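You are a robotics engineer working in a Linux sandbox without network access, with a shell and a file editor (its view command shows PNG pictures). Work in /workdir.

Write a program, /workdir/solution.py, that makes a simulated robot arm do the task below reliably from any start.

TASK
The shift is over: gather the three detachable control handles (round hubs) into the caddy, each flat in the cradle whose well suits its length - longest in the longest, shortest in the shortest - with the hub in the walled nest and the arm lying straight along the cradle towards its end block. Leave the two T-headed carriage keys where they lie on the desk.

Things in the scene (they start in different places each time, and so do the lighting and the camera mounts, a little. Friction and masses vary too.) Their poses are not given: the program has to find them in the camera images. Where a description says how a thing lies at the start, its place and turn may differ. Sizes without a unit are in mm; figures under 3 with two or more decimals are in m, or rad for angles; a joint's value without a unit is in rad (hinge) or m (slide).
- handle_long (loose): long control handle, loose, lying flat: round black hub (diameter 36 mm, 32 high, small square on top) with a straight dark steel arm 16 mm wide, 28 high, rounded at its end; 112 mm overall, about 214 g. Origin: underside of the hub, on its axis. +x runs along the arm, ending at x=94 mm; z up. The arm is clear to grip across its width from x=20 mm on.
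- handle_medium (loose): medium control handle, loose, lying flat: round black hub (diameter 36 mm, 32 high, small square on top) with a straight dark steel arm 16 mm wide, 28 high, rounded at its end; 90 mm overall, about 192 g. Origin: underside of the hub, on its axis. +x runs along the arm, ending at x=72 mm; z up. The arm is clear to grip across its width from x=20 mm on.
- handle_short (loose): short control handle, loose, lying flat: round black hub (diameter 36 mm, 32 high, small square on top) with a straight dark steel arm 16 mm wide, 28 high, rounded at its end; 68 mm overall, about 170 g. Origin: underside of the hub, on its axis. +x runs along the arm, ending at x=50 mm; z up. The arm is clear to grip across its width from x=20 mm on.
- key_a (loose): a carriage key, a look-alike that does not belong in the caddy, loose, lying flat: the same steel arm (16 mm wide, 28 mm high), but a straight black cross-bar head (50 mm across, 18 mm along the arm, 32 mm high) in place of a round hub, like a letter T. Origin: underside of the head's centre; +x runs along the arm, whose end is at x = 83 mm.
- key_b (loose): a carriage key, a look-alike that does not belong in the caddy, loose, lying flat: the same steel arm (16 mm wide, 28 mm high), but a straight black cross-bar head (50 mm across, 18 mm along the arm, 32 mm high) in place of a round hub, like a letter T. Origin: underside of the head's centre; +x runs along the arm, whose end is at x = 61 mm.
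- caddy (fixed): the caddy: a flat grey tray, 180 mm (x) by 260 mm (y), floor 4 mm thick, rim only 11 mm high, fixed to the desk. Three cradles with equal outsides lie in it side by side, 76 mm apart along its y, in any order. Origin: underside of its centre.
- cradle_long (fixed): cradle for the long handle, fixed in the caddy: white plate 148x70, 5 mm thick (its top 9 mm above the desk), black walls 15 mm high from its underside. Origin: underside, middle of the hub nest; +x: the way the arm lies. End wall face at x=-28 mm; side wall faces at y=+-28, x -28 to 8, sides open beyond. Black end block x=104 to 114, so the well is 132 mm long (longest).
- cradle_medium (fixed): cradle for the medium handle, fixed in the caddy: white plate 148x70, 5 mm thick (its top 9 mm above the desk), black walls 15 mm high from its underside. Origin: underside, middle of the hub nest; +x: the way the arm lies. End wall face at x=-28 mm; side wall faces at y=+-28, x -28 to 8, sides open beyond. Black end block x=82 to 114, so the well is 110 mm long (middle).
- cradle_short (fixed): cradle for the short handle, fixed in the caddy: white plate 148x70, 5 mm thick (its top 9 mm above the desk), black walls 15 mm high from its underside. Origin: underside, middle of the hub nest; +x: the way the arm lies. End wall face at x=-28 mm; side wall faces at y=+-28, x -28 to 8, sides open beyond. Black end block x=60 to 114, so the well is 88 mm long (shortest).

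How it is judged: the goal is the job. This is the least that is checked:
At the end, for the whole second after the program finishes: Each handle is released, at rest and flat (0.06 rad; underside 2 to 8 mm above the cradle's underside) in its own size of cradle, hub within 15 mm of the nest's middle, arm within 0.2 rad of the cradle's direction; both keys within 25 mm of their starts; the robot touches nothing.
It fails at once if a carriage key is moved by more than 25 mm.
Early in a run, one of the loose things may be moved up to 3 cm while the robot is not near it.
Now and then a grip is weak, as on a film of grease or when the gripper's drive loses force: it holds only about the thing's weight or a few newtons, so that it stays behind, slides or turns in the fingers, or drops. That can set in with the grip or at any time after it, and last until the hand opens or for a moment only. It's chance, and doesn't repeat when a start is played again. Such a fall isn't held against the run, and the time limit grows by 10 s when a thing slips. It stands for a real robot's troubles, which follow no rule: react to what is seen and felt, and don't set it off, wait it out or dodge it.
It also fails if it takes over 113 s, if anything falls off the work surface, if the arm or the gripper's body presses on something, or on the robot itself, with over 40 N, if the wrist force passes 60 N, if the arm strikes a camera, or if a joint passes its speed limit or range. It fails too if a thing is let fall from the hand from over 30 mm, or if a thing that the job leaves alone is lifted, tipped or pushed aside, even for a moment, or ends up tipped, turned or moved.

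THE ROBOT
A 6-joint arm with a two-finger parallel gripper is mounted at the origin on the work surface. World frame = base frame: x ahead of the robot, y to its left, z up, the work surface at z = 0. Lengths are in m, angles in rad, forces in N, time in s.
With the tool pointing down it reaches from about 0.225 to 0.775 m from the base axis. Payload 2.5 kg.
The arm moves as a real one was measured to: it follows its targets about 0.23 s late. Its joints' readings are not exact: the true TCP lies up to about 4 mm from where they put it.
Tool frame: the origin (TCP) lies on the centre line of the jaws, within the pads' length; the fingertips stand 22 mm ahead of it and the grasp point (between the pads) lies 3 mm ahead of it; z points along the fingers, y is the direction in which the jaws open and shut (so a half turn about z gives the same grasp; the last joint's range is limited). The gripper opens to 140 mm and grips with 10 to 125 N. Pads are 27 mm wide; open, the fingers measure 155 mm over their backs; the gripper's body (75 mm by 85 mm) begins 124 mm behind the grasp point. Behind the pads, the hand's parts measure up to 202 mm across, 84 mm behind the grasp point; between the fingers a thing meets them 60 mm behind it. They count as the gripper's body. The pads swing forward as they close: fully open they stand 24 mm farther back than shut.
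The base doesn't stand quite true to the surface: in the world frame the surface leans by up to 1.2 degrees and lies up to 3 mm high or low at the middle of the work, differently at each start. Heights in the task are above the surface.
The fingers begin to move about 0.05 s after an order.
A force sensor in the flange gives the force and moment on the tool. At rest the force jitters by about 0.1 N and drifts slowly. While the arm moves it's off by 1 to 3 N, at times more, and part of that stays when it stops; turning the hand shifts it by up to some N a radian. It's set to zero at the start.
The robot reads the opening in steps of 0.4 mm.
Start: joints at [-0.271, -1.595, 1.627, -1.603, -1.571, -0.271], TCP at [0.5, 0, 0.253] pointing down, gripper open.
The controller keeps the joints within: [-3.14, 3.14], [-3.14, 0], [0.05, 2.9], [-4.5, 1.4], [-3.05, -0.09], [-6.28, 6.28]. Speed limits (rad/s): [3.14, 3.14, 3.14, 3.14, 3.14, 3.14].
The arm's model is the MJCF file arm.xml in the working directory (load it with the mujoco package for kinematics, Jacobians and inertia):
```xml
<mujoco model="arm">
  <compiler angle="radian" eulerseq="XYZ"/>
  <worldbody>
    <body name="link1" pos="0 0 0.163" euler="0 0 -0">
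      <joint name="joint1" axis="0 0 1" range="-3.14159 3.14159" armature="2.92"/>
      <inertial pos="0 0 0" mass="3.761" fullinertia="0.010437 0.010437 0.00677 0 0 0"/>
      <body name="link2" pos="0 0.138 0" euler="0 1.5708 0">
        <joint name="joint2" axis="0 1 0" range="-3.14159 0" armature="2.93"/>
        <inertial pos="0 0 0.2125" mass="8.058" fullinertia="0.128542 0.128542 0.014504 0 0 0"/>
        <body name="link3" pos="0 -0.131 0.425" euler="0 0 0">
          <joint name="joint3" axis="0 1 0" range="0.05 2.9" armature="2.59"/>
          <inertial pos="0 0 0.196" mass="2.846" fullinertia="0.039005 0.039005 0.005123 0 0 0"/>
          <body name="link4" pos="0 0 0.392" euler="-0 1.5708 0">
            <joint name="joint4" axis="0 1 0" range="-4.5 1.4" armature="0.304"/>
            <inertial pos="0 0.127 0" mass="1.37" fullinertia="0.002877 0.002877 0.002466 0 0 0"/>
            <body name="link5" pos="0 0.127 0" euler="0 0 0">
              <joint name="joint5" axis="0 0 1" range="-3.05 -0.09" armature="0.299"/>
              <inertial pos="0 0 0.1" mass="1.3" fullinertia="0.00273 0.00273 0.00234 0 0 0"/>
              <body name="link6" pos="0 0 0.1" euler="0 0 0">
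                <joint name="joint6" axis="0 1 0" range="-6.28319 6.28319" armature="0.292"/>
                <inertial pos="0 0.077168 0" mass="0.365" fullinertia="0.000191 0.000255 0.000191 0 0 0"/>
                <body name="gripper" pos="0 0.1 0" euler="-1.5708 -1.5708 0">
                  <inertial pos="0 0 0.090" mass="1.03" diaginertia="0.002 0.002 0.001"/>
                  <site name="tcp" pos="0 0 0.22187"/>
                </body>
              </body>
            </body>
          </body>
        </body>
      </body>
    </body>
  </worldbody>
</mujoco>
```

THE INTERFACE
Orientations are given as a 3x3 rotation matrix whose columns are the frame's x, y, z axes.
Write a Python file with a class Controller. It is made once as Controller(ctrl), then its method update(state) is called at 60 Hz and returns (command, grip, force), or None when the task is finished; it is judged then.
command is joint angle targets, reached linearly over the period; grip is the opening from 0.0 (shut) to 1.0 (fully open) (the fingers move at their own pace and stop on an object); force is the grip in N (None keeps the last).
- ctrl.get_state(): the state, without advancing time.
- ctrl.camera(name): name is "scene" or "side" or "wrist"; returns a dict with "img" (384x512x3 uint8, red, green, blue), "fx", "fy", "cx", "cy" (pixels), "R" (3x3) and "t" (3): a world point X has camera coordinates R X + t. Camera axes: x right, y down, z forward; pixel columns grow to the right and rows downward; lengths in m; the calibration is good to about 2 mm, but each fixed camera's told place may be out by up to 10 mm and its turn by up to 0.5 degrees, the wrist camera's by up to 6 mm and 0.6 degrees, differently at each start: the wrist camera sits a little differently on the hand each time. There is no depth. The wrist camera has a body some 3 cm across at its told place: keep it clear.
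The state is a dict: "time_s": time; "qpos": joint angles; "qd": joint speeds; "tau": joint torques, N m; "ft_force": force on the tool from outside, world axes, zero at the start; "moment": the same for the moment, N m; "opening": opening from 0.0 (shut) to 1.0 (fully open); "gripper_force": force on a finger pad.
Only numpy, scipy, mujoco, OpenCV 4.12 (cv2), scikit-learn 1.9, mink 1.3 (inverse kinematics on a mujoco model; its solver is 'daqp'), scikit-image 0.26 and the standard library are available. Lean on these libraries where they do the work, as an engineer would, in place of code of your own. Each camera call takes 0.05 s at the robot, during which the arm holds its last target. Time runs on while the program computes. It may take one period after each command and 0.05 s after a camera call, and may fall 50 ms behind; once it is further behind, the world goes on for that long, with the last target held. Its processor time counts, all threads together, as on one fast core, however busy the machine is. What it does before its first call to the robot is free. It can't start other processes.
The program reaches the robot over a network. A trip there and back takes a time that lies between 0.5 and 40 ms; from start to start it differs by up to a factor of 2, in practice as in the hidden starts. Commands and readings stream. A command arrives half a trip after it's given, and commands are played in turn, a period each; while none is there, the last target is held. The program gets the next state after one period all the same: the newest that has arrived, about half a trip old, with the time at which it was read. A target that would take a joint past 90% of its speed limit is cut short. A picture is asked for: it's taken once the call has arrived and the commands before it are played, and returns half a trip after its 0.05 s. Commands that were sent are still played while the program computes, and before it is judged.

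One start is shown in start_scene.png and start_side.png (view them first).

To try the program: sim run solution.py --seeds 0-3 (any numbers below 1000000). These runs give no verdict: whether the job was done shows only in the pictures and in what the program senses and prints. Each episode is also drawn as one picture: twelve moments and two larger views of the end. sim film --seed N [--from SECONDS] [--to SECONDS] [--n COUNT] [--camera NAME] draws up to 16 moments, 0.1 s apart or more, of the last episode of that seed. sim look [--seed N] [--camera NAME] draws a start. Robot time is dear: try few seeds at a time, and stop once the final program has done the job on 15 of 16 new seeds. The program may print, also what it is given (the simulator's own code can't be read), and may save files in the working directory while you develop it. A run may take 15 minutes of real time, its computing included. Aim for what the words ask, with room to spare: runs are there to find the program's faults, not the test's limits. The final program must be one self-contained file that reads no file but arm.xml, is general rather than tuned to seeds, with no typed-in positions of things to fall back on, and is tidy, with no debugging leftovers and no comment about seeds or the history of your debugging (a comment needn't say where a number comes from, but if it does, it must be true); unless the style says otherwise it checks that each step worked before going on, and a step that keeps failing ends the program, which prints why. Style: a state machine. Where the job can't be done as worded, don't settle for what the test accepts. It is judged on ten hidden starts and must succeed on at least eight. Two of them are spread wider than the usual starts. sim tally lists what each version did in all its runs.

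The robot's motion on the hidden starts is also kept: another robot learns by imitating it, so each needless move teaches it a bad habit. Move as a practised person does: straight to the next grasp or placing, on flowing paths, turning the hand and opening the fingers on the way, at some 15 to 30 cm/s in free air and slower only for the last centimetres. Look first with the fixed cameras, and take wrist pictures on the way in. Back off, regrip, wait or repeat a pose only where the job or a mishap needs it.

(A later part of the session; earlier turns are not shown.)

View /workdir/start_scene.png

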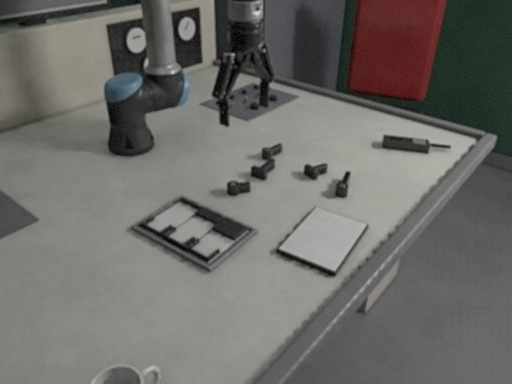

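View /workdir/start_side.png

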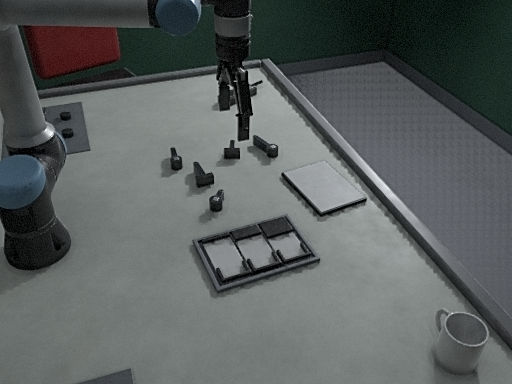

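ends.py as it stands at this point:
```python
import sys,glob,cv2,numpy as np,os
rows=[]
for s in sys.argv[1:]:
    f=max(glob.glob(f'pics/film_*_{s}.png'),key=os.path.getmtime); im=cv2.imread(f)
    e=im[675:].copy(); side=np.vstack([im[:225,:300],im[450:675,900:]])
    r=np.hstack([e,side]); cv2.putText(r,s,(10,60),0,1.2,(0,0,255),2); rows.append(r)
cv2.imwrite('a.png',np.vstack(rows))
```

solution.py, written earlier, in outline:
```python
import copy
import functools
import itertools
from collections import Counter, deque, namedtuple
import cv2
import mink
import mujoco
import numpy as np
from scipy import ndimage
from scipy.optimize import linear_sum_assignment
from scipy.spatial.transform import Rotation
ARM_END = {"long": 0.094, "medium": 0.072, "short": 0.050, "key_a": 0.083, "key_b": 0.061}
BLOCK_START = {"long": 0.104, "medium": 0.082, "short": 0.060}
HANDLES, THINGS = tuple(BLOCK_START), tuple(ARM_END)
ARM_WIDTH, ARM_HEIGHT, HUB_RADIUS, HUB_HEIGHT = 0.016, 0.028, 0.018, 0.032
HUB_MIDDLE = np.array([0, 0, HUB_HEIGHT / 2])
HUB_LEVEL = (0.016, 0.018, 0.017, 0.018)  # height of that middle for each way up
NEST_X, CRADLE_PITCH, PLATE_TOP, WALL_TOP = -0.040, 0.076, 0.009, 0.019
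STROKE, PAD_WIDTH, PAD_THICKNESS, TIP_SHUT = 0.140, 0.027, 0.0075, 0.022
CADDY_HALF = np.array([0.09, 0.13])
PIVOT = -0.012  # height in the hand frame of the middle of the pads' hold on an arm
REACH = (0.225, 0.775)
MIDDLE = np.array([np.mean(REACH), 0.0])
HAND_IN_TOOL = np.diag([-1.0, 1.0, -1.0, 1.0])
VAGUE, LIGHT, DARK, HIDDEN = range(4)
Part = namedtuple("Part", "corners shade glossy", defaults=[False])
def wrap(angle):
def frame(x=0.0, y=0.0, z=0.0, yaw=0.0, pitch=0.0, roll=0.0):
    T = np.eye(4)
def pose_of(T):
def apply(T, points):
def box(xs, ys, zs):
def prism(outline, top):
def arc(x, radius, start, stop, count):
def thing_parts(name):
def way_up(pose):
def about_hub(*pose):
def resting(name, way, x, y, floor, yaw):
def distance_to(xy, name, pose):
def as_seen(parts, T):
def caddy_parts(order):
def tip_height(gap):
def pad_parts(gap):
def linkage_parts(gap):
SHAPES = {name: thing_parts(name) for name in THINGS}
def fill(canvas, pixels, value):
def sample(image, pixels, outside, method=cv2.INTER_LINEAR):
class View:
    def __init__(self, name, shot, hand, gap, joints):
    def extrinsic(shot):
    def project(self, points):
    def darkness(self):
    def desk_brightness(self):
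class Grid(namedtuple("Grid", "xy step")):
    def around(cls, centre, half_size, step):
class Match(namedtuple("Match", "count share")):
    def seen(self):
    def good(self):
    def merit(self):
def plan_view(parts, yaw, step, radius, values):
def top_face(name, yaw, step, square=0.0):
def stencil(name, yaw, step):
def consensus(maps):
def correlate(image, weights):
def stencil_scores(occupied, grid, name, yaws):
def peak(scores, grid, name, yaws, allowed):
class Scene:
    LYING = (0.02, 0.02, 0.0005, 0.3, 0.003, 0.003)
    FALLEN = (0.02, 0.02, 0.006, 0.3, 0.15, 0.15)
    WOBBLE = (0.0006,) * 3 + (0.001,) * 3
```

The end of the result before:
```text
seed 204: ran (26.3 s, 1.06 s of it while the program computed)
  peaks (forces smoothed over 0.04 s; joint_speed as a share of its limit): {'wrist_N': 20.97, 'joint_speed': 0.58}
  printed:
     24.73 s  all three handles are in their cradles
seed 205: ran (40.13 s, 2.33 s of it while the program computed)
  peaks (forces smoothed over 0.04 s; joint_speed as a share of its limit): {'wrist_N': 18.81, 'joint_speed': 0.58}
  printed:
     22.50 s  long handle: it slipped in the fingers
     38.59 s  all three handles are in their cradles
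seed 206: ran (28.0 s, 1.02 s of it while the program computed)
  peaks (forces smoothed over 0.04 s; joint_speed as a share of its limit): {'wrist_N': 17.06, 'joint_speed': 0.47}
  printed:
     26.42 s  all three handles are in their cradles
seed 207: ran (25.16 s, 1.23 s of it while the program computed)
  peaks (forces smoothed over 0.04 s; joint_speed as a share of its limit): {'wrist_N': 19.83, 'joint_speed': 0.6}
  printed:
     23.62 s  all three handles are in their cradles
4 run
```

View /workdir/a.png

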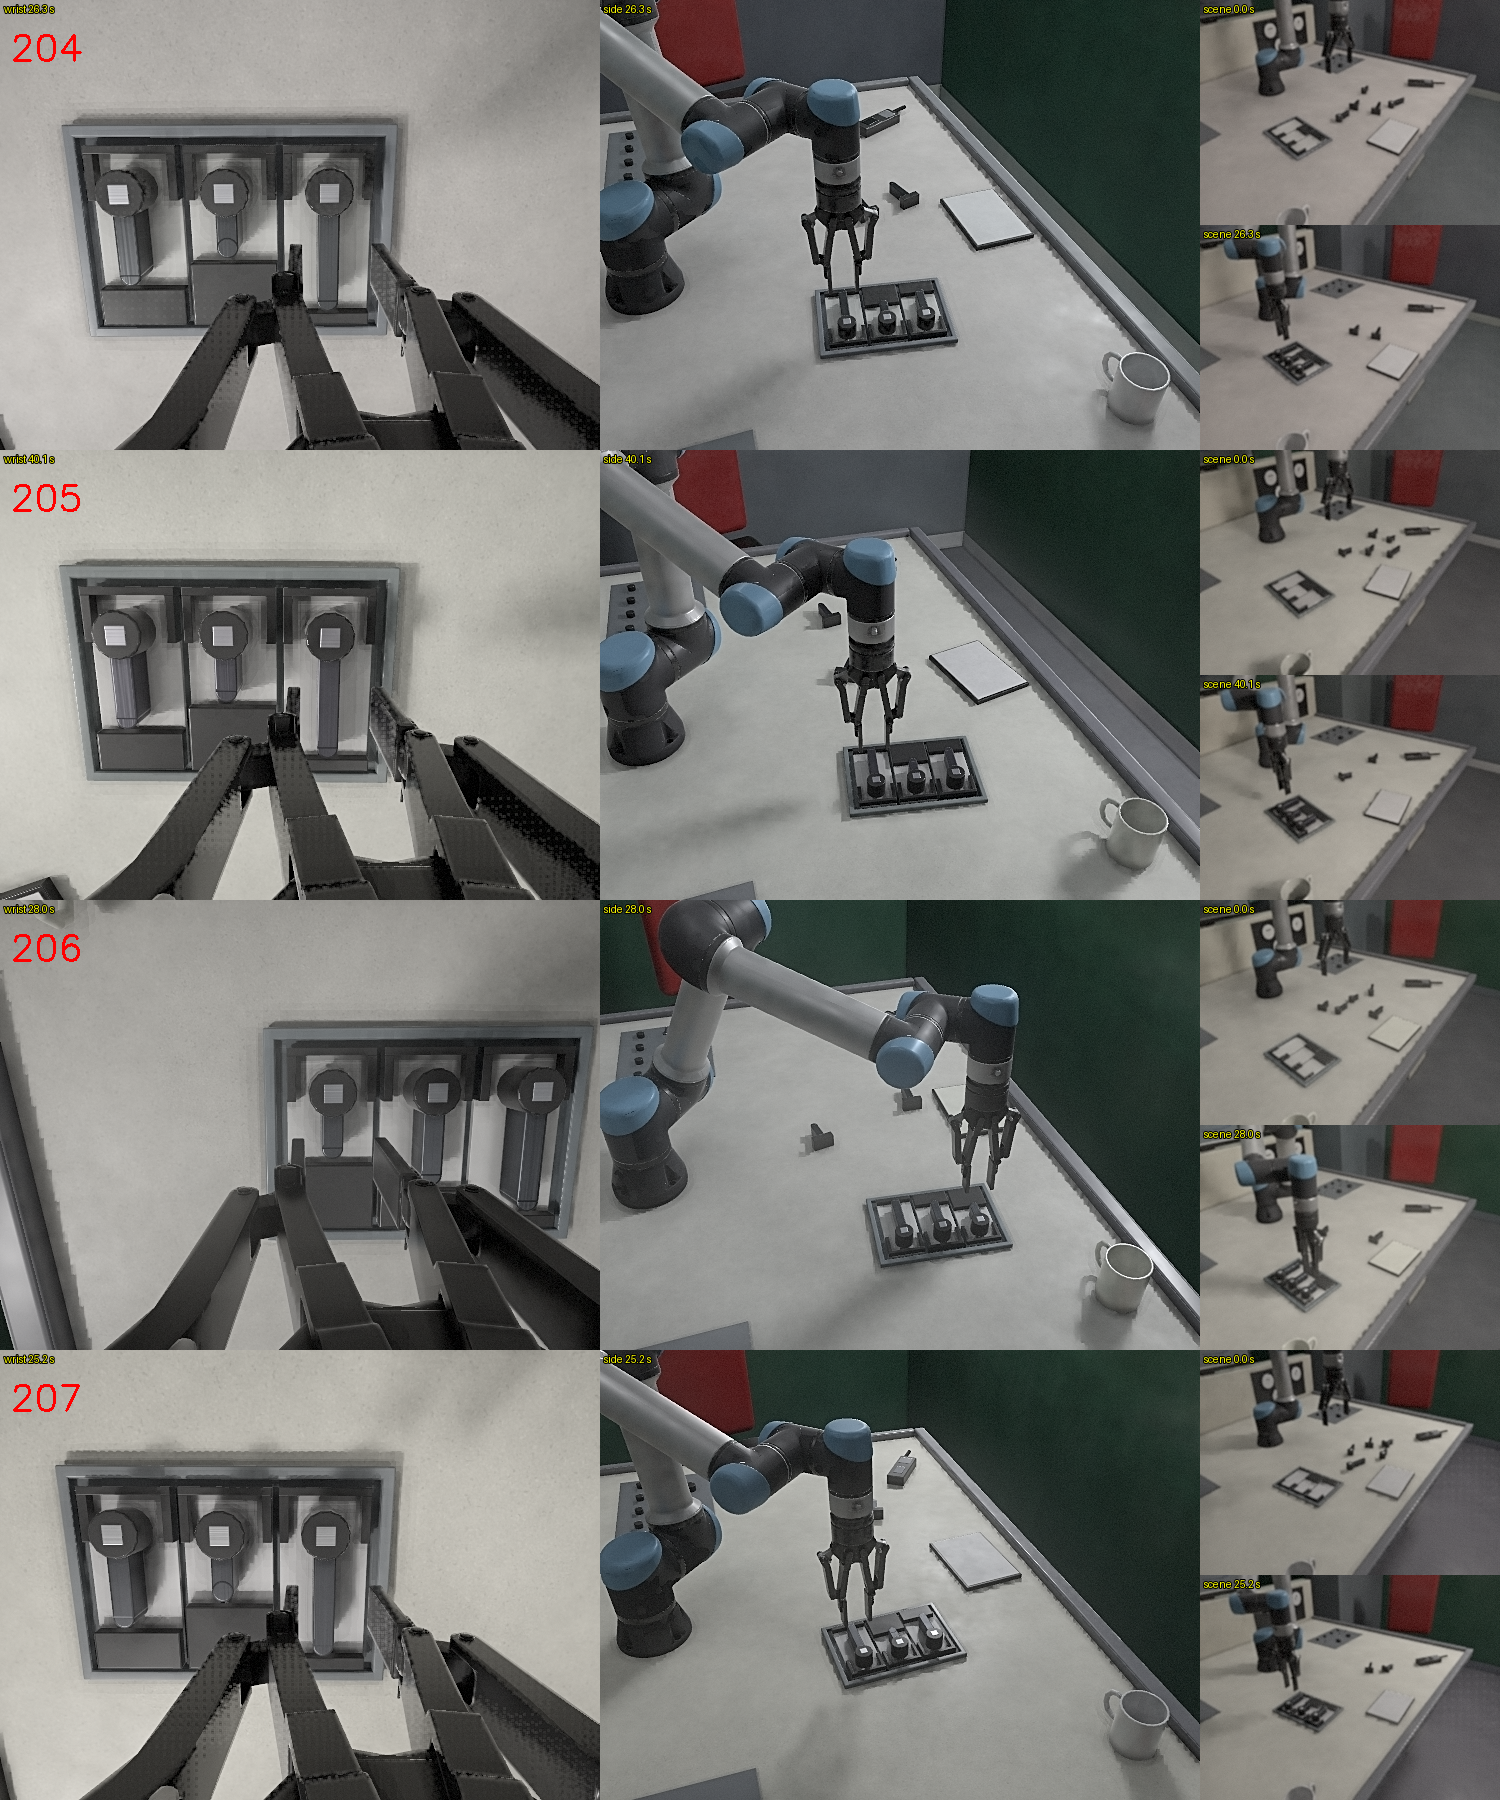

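```bash
cd /workdir; sim film --seed 205 --from 21.5 --to 33 --n 16 --camera side; sim run solution.py --seeds 208-211 | grep -v drawn; python ends.py 208 209 210 211; ls -t pics | head -6
```

View /workdir/a.png

```text
picture: /workdir/pics/part_0_205.png
seed 208: ran (24.19 s, 1.2 s of it while the program computed)
  peaks (forces smoothed over 0.04 s; joint_speed as a share of its limit): {'wrist_N': 14.33, 'joint_speed': 0.53}
  printed:
     22.64 s  all three handles are in their cradles
seed 209: ran (25.05 s, 1.18 s of it while the program computed)
  peaks (forces smoothed over 0.04 s; joint_speed as a share of its limit): {'wrist_N': 13.68, 'joint_speed': 0.52}
  printed:
     23.51 s  all three handles are in their cradles
seed 210: ran (26.7 s, 1.25 s of it while the program computed)
  peaks (forces smoothed over 0.04 s; joint_speed as a share of its limit): {'wrist_N': 14.89, 'joint_speed': 0.55}
  printed:
     25.12 s  all three handles are in their cradles
seed 211: ran (25.68 s, 1.17 s of it while the program computed)
  peaks (forces smoothed over 0.04 s; joint_speed as a share of its limit): {'wrist_N': 12.29, 'joint_speed': 0.62}
  printed:
     24.14 s  all three handles are in their cradles
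4 run
film_84_211.png
film_84_210.png
film_84_209.png
film_84_208.png
part_0_205.png
film_80_207.png
```

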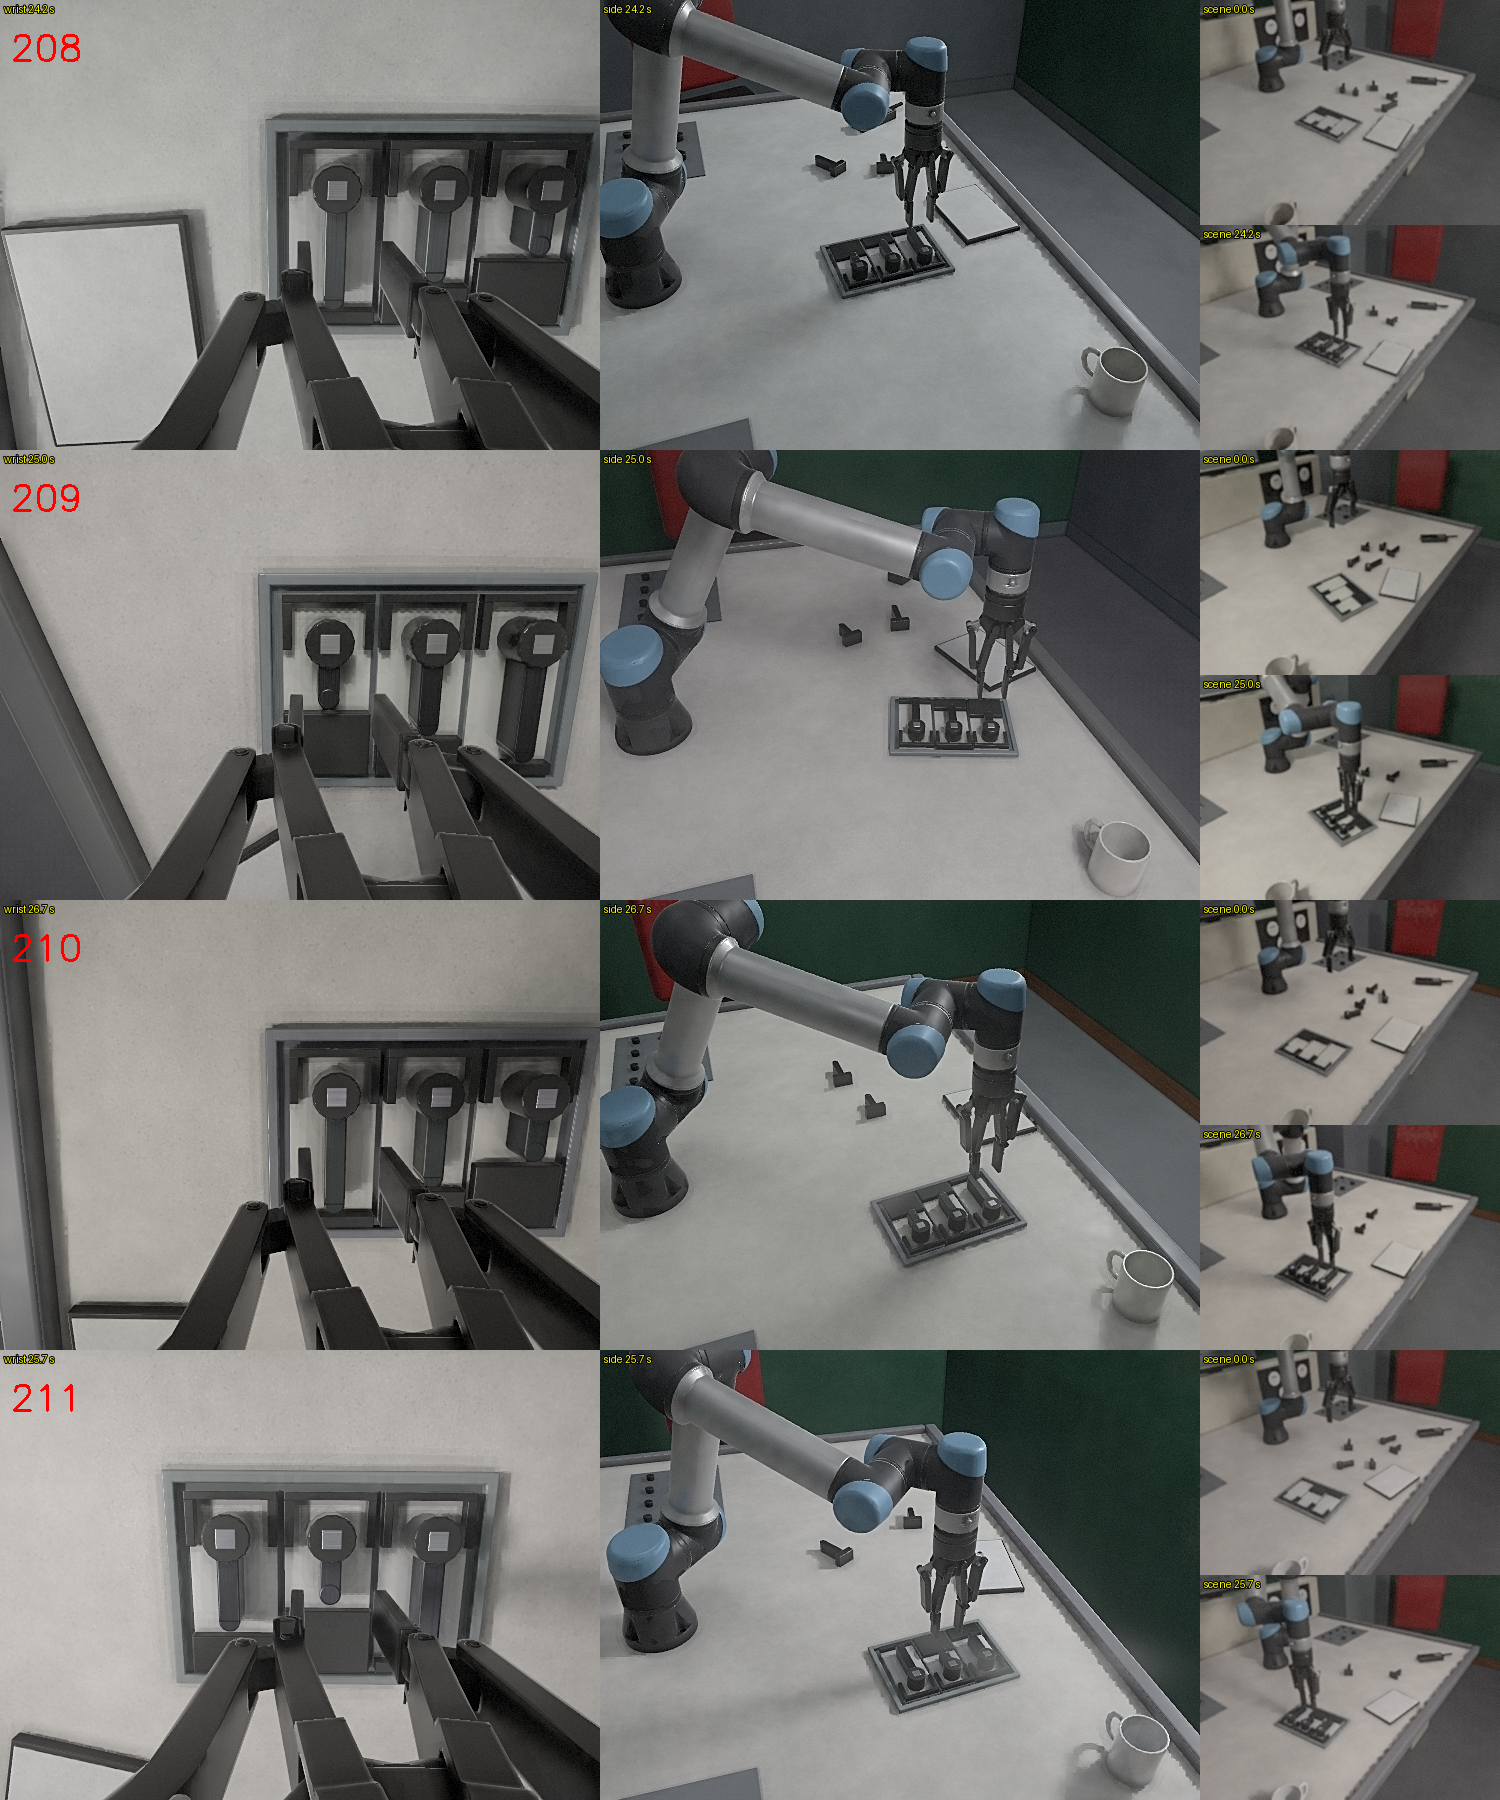

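View /workdir/pics/part_0_205.png

```bash
cd /workdir; sim run solution.py --seeds 212-215 | grep -v drawn; python ends.py 212 213 214 215; sim tally | tail -3
```

View /workdir/a.png

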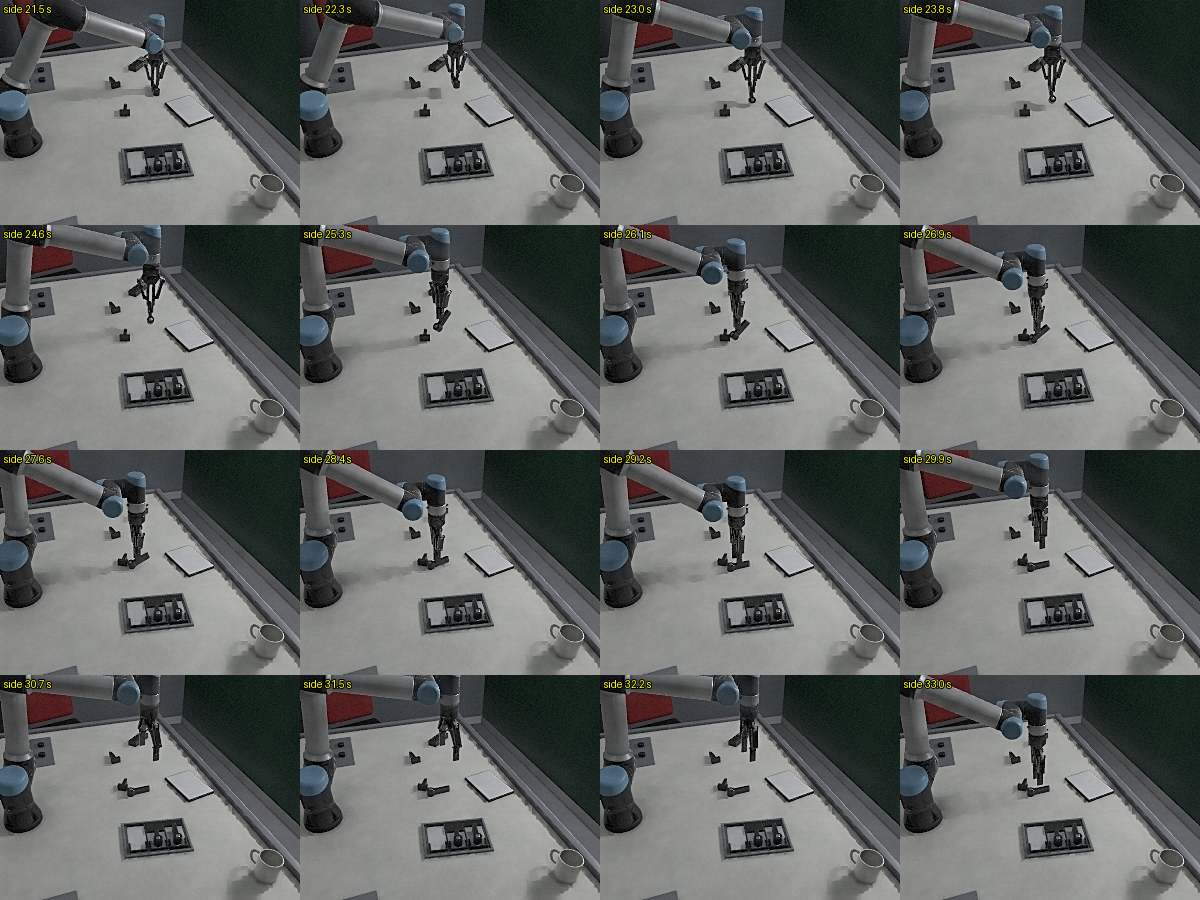

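```text
seed 212: ran (26.33 s, 1.22 s of it while the program computed)
  peaks (forces smoothed over 0.04 s; joint_speed as a share of its limit): {'wrist_N': 19.66, 'joint_speed': 0.54}
  printed:
     24.75 s  all three handles are in their cradles
seed 213: ran (24.92 s, 1.18 s of it while the program computed)
  peaks (forces smoothed over 0.04 s; joint_speed as a share of its limit): {'wrist_N': 17.58, 'joint_speed': 0.63}
  printed:
     23.38 s  all three handles are in their cradles
seed 214: ran (27.86 s, 1.21 s of it while the program computed)
  peaks (forces smoothed over 0.04 s; joint_speed as a share of its limit): {'wrist_N': 16.52, 'joint_speed': 0.52}
  printed:
     26.29 s  all three handles are in their cradles
seed 215: ran (26.55 s, 1.21 s of it while the program computed)
  peaks (forces smoothed over 0.04 s; joint_speed as a share of its limit): {'wrist_N': 15.38, 'joint_speed': 0.56}
  printed:
     24.96 s  all three handles are in their cradles
4 run
version 10, drop.py: 4 runs, on seeds 33-36; peak wrist force 15 N, highest fall 46 mm, largest shift of a thing to be left alone 0 mm
version 11, drop.py: 3 runs, on seeds 37-39; peak wrist force 28 N, highest fall 52 mm, largest shift of a thing to be left alone 0 mm
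version 12, solution.py as it stands: 16 runs, on seeds 200-215; peak wrist force 22 N, highest fall 0 mm, largest shift of a thing to be left alone 6 mm
```

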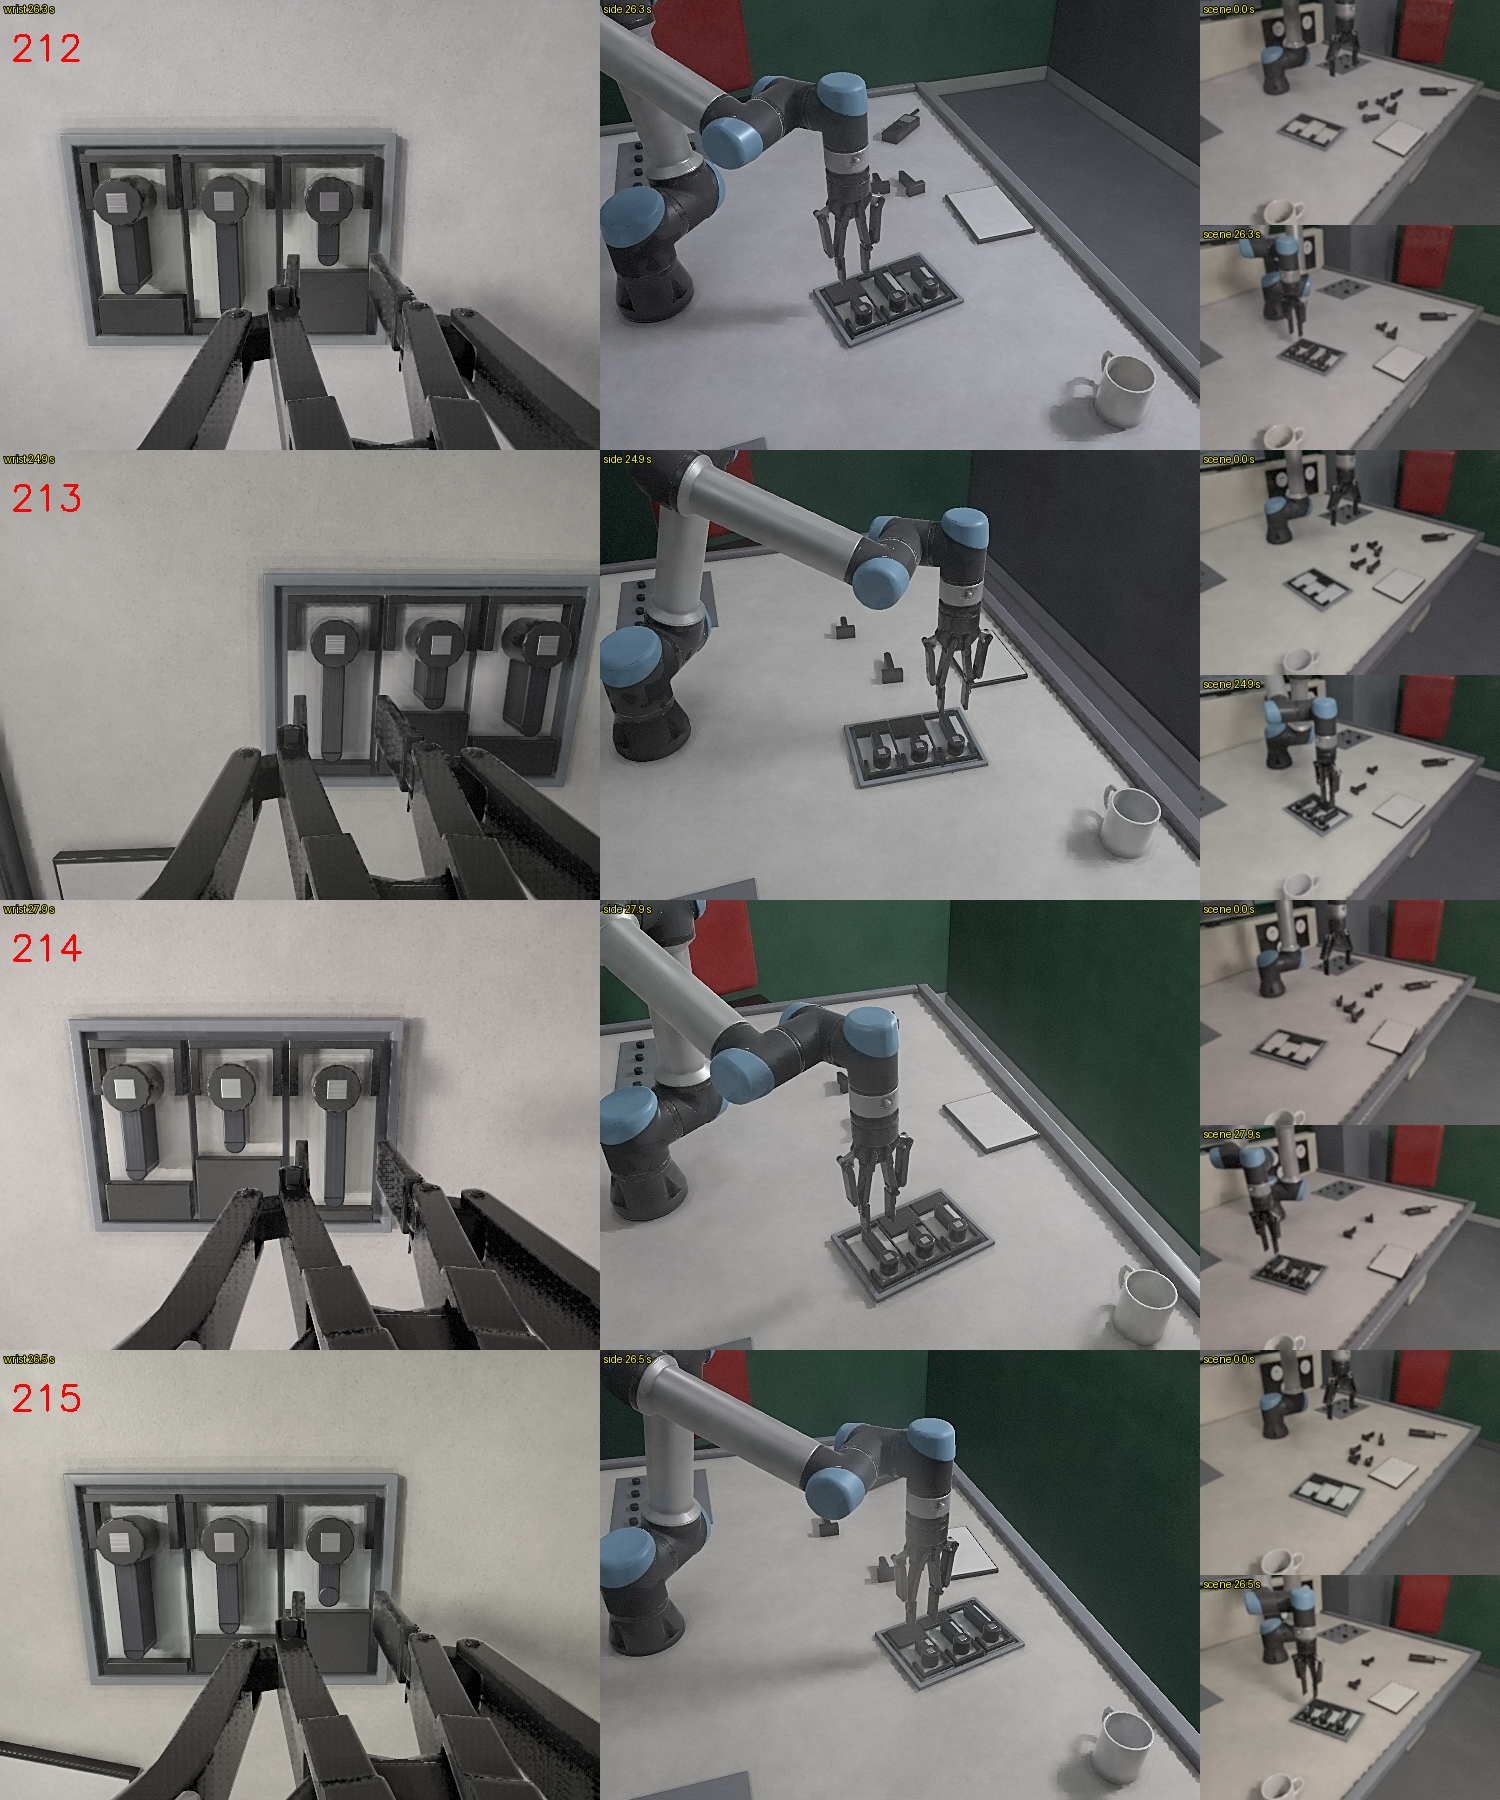

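```bash
cd /workdir; sim film --seed 205 --from 25.3 --to 30.5 --n 12 --camera wrist; sim film --seed 205 --from 0 --to 30 --n 16 --camera scene;  sim film --seed 205 --from 25.6 --to 29.9 --n 4 --camera side; ls -t pics | head -3
```

```text
picture: /workdir/pics/part_1_205.png
picture: /workdir/pics/part_2_205.png
picture: /workdir/pics/part_3_205.png
part_3_205.png
part_2_205.png
part_1_205.png
```

View /workdir/pics/part_1_205.png

View /workdir/pics/part_2_205.png

View /workdir/pics/part_3_205.png

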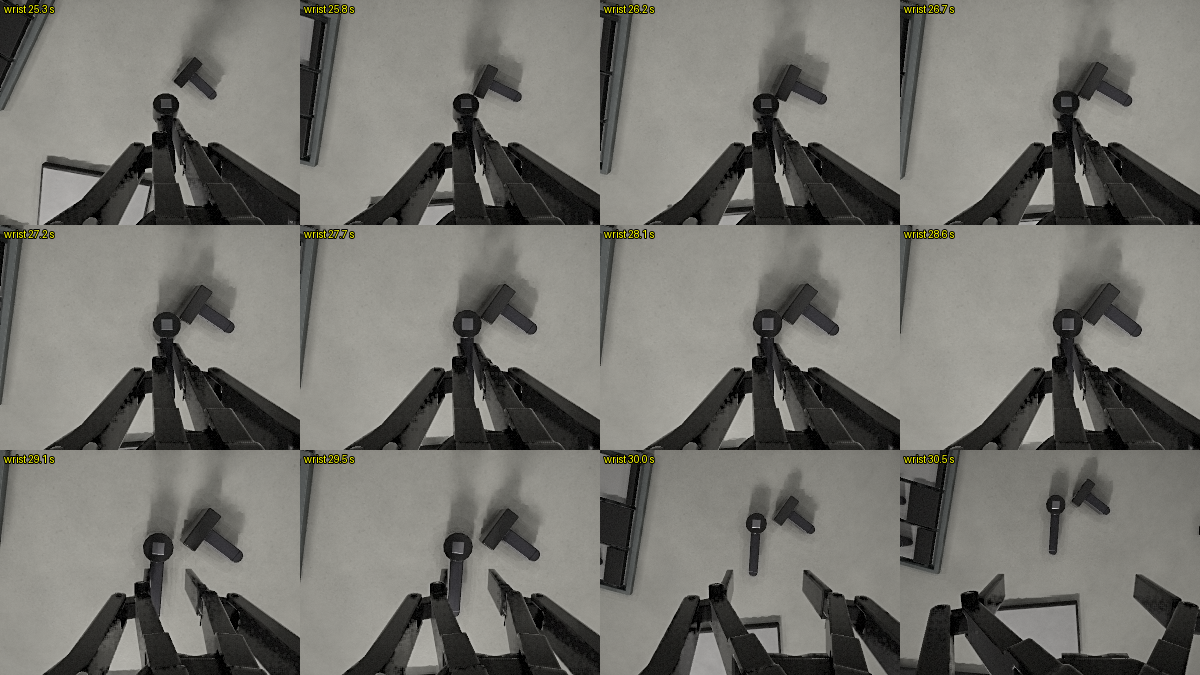

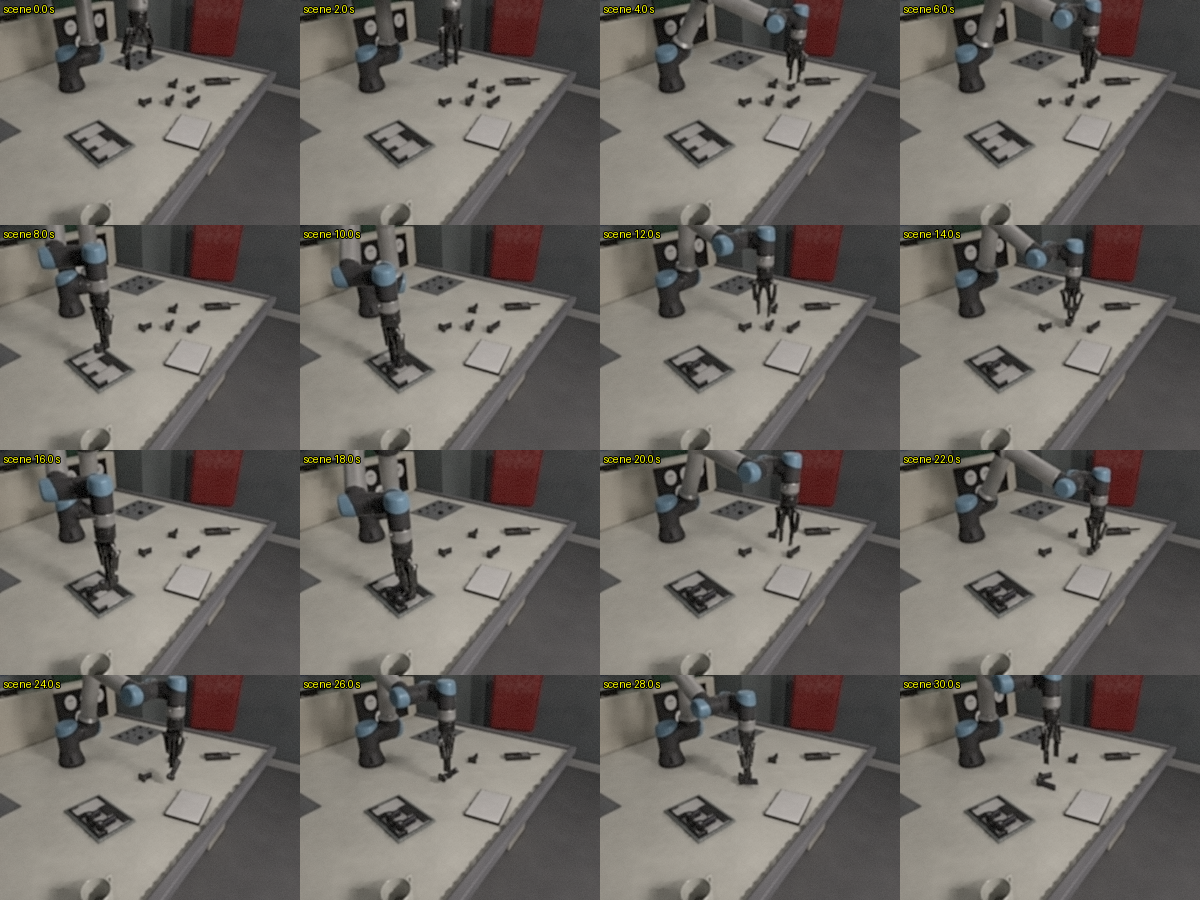

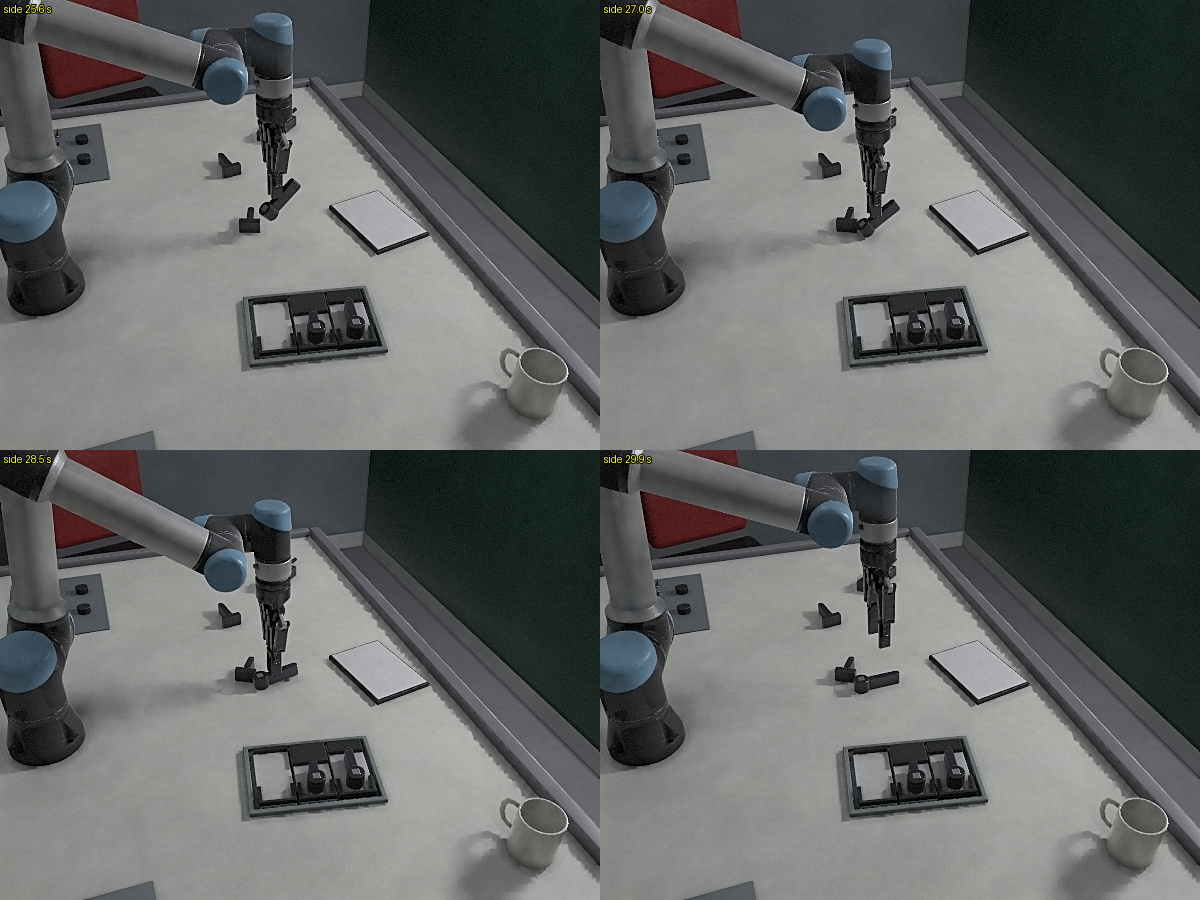

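```bash
cd /workdir; sim run dev.py --seeds 205 | tee r.txt; cat v.py; T=$(grep -o 'log [0-9]*' r.txt | cut -c5-); python - $T <<'E'
import sys,pickle,numpy as np
from v import *
log,pics,fin=pickle.load(open(f'data/run_{sys.argv[1]}.pk','rb'))
import solution as S
sc=S.Scene()
for p in pics:
    x=p['sc']['x']; print('%.1f'%p['t'],p['view']['name'],[(x[sc.at[n]][[0,1,3]]*1e3).round().tolist() for n in S.THINGS])
E
```

```text
seed 205: ran (28.7 s, 1.27 s of it while the program computed)
  peaks (forces smoothed over 0.04 s; joint_speed as a share of its limit): {'wrist_N': 17.1, 'joint_speed': 0.56}
  printed:
     27.10 s  all three handles are in their cradles
    log 024667
seed 205 drawn, picture: /workdir/pics/film_89_205.png
1 run
from t1 import *
def load(tag): return pickle.load(open(f'data/run_{tag}.pk','rb'))
def mkview(p):
    v=View.__new__(View);v.__dict__.update(p['view']);v.grey=v.grey.astype(np.float32);v.tone=(v.grey+.5)/v.desk_brightness();v.solid=v.darkness();return v
def mksc(d):
    s=Scene();s.x=d['x'].copy();s.cov=d['cov'].copy();s.order=d['order'];s.held=d['held']
    for n in d['names']: s.shapes[n]=caddy_parts(s.order) if n=='caddy' else SHAPES[n]
    return s
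def sheet(ims,n=3,f='a.png'):
    ims=ims+[ims[0]*0]*(-len(ims)%n);cv2.imwrite(f,np.vstack([np.hstack(ims[i:i+n]) for i in range(0,len(ims),n)]))
def trace(L,a,b,k=1):
    for st,p,h,g,c in L[::k]:
        if a<=st['time_s']<=b: print('%.3f'%st['time_s'],(p[:3]*1e3).round(1),(h*1e3).round(1),'gap %.1f %.1f'%(g*1e3,st['opening']*140),'gf %.1f'%st['gripper_force'],st['ft_force'].round(1),st['moment'].round(2),'cpu %.0f'%(c*1e3))
if __name__=='__main__':
    L,P,S=load(sys.argv[1]);a=int(sys.argv[2]) if len(sys.argv)>2 else 3;b=int(sys.argv[3]) if len(sys.argv)>3 else 99
    ims=[]
    for i,p in list(enumerate(P))[a:b]:
        im=draw(mksc(p['sc']),mkview(p))
        im=im[60:660,200:900].copy() if p['view']['name']=='wrist' else im[100:700,200:900].copy()
        cv2.putText(im,'%d %.2f %s'%(i,p['t'],p['name']),(5,20),0,.7,(0,0,255),2);ims.append(im)
    sheet(ims)
0.0 side [[0.0, 0.0, 0.0], [0.0, 0.0, 0.0], [0.0, 0.0, 0.0], [0.0, 0.0, 0.0], [0.0, 0.0, 0.0]]
0.0 scene [[0.0, 0.0, 0.0], [0.0, 0.0, 0.0], [0.0, 0.0, 0.0], [0.0, 0.0, 0.0], [0.0, 0.0, 0.0]]
0.0 wrist [[0.0, 0.0, 0.0], [0.0, 0.0, 0.0], [0.0, 0.0, 0.0], [0.0, 0.0, 0.0], [0.0, 0.0, 0.0]]
3.5 wrist [[661.0, 197.0, 1484.0], [561.0, 152.0, 1725.0], [582.0, 337.0, 1396.0], [475.0, 331.0, 1743.0], [455.0, 71.0, 1235.0]]
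5.5 wrist [[661.0, 198.0, 1477.0], [562.0, 153.0, 1726.0], [-35.0, 0.0, 0.0], [476.0, 332.0, 1734.0], [455.0, 71.0, 1235.0]]
8.4 wrist [[661.0, 198.0, 1477.0], [562.0, 153.0, 1726.0], [-35.0, 0.0, 0.0], [476.0, 332.0, 1734.0], [455.0, 71.0, 1235.0]]
9.8 wrist [[661.0, 198.0, 1478.0], [562.0, 152.0, 1726.0], [484.0, -307.0, 1385.0], [476.0, 331.0, 1734.0], [455.0, 71.0, 1236.0]]
12.4 wrist [[661.0, 198.0, 1478.0], [562.0, 152.0, 1726.0], [484.0, -307.0, 1392.0], [476.0, 331.0, 1734.0], [455.0, 71.0, 1236.0]]
14.1 wrist [[662.0, 198.0, 1481.0], [-35.0, 0.0, 0.0], [484.0, -307.0, 1392.0], [476.0, 332.0, 1730.0], [456.0, 72.0, 1244.0]]
16.2 wrist [[662.0, 198.0, 1481.0], [-35.0, 0.0, 0.0], [484.0, -307.0, 1392.0], [476.0, 332.0, 1730.0], [456.0, 72.0, 1244.0]]
17.6 wrist [[662.0, 198.0, 1481.0], [558.0, -320.0, 1385.0], [484.0, -307.0, 1392.0], [476.0, 332.0, 1730.0], [456.0, 72.0, 1244.0]]
20.5 wrist [[662.0, 198.0, 1481.0], [558.0, -321.0, 1393.0], [484.0, -307.0, 1392.0], [476.0, 332.0, 1730.0], [456.0, 72.0, 1244.0]]
22.1 wrist [[-35.0, 0.0, 0.0], [558.0, -321.0, 1393.0], [484.0, -307.0, 1392.0], [476.0, 333.0, 1730.0], [456.0, 72.0, 1242.0]]
24.6 wrist [[-35.0, 0.0, 0.0], [558.0, -321.0, 1393.0], [484.0, -307.0, 1392.0], [476.0, 333.0, 1730.0], [456.0, 72.0, 1242.0]]
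26.1 wrist [[409.0, -292.0, 1385.0], [558.0, -321.0, 1393.0], [484.0, -307.0, 1392.0], [476.0, 333.0, 1730.0], [456.0, 72.0, 1243.0]]
27.1 side [[409.0, -293.0, 1394.0], [558.0, -321.0, 1393.0], [484.0, -307.0, 1392.0], [476.0, 333.0, 1730.0], [456.0, 72.0, 1243.0]]
27.1 scene [[409.0, -293.0, 1394.0], [558.0, -321.0, 1393.0], [484.0, -307.0, 1392.0], [476.0, 333.0, 1730.0], [456.0, 72.0, 1243.0]]
27.1 wrist [[409.0, -293.0, 1394.0], [558.0, -321.0, 1393.0], [484.0, -307.0, 1392.0], [476.0, 333.0, 1730.0], [456.0, 72.0, 1243.0]]
```

```bash
cd /workdir; cat t1.py | head -20; python - <<'E'
from v import *
L,P,S=load('024667')
sc=mksc(P[12]['sc']); print(sc.held, list(sc.shapes))
sc.note_background([mkview(P[0]),mkview(P[1])])
for near in [(0.62,0.12),(0.6,0.1),(0.64,0.15)]:
    s=sc.free_spot(np.array(near)); print(s,[distance_to(s,n,sc[n]).round(3) for n in ('key_a','key_b')])
E
```

```text
import pickle,time,sys
exec(open('p1_head.py').read()+open('p2_see.py').read())
np.set_printoptions(precision=4,suppress=True,linewidth=200)
m=mujoco.MjModel.from_xml_path('arm.xml');d=mujoco.MjData(m)
def fk(q):
    d.qpos[:]=q;mujoco.mj_kinematics(m,d);T=np.eye(4);T[:3,:3]=d.site_xmat[0].reshape(3,3);T[:3,3]=d.site_xpos[0]
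    H=T@HAND_IN_TOOL
    return H,np.vstack([np.zeros(3),d.xpos[1:],apply(H,np.array([0,0,.15]))])
def draw(sc,v,k=2,fingers=HIDDEN):
    im=cv2.resize(cv2.cvtColor(np.clip(v.grey*1.4,0,255).astype('u1'),8),None,fx=k,fy=k,interpolation=2)
    sh=sc.render(v,fingers=fingers)
    h=cv2.resize((sh==HIDDEN).astype('u1'),None,fx=k,fy=k,interpolation=0)>0
    im[h,0]=np.clip(im[h,0].astype(int)+70,0,255)
    for n,parts,T in sc.bodies(v):
        if n=='links':continue
        p,nn=sc.outline(v,sh,parts,T)
        col={'long':(0,0,255),'medium':(0,255,0),'short':(255,255,0),'key_a':(255,0,255),'key_b':(0,160,255)}.get(n,(0,255,255))
        for u in v.project(apply(T,p)): cv2.circle(im,tuple(((u+.5)*k*16-8).round().astype(int).tolist()),14,col,-1,16,4)
    return im
def survey(D):
long ['caddy', 'long', 'medium', 'short', 'key_a', 'key_b']
[0.57 0.04] [np.float64(0.307), np.float64(0.118)]
[0.57 0.04] [np.float64(0.307), np.float64(0.118)]
[0.57 0.04] [np.float64(0.307), np.float64(0.118)]
```

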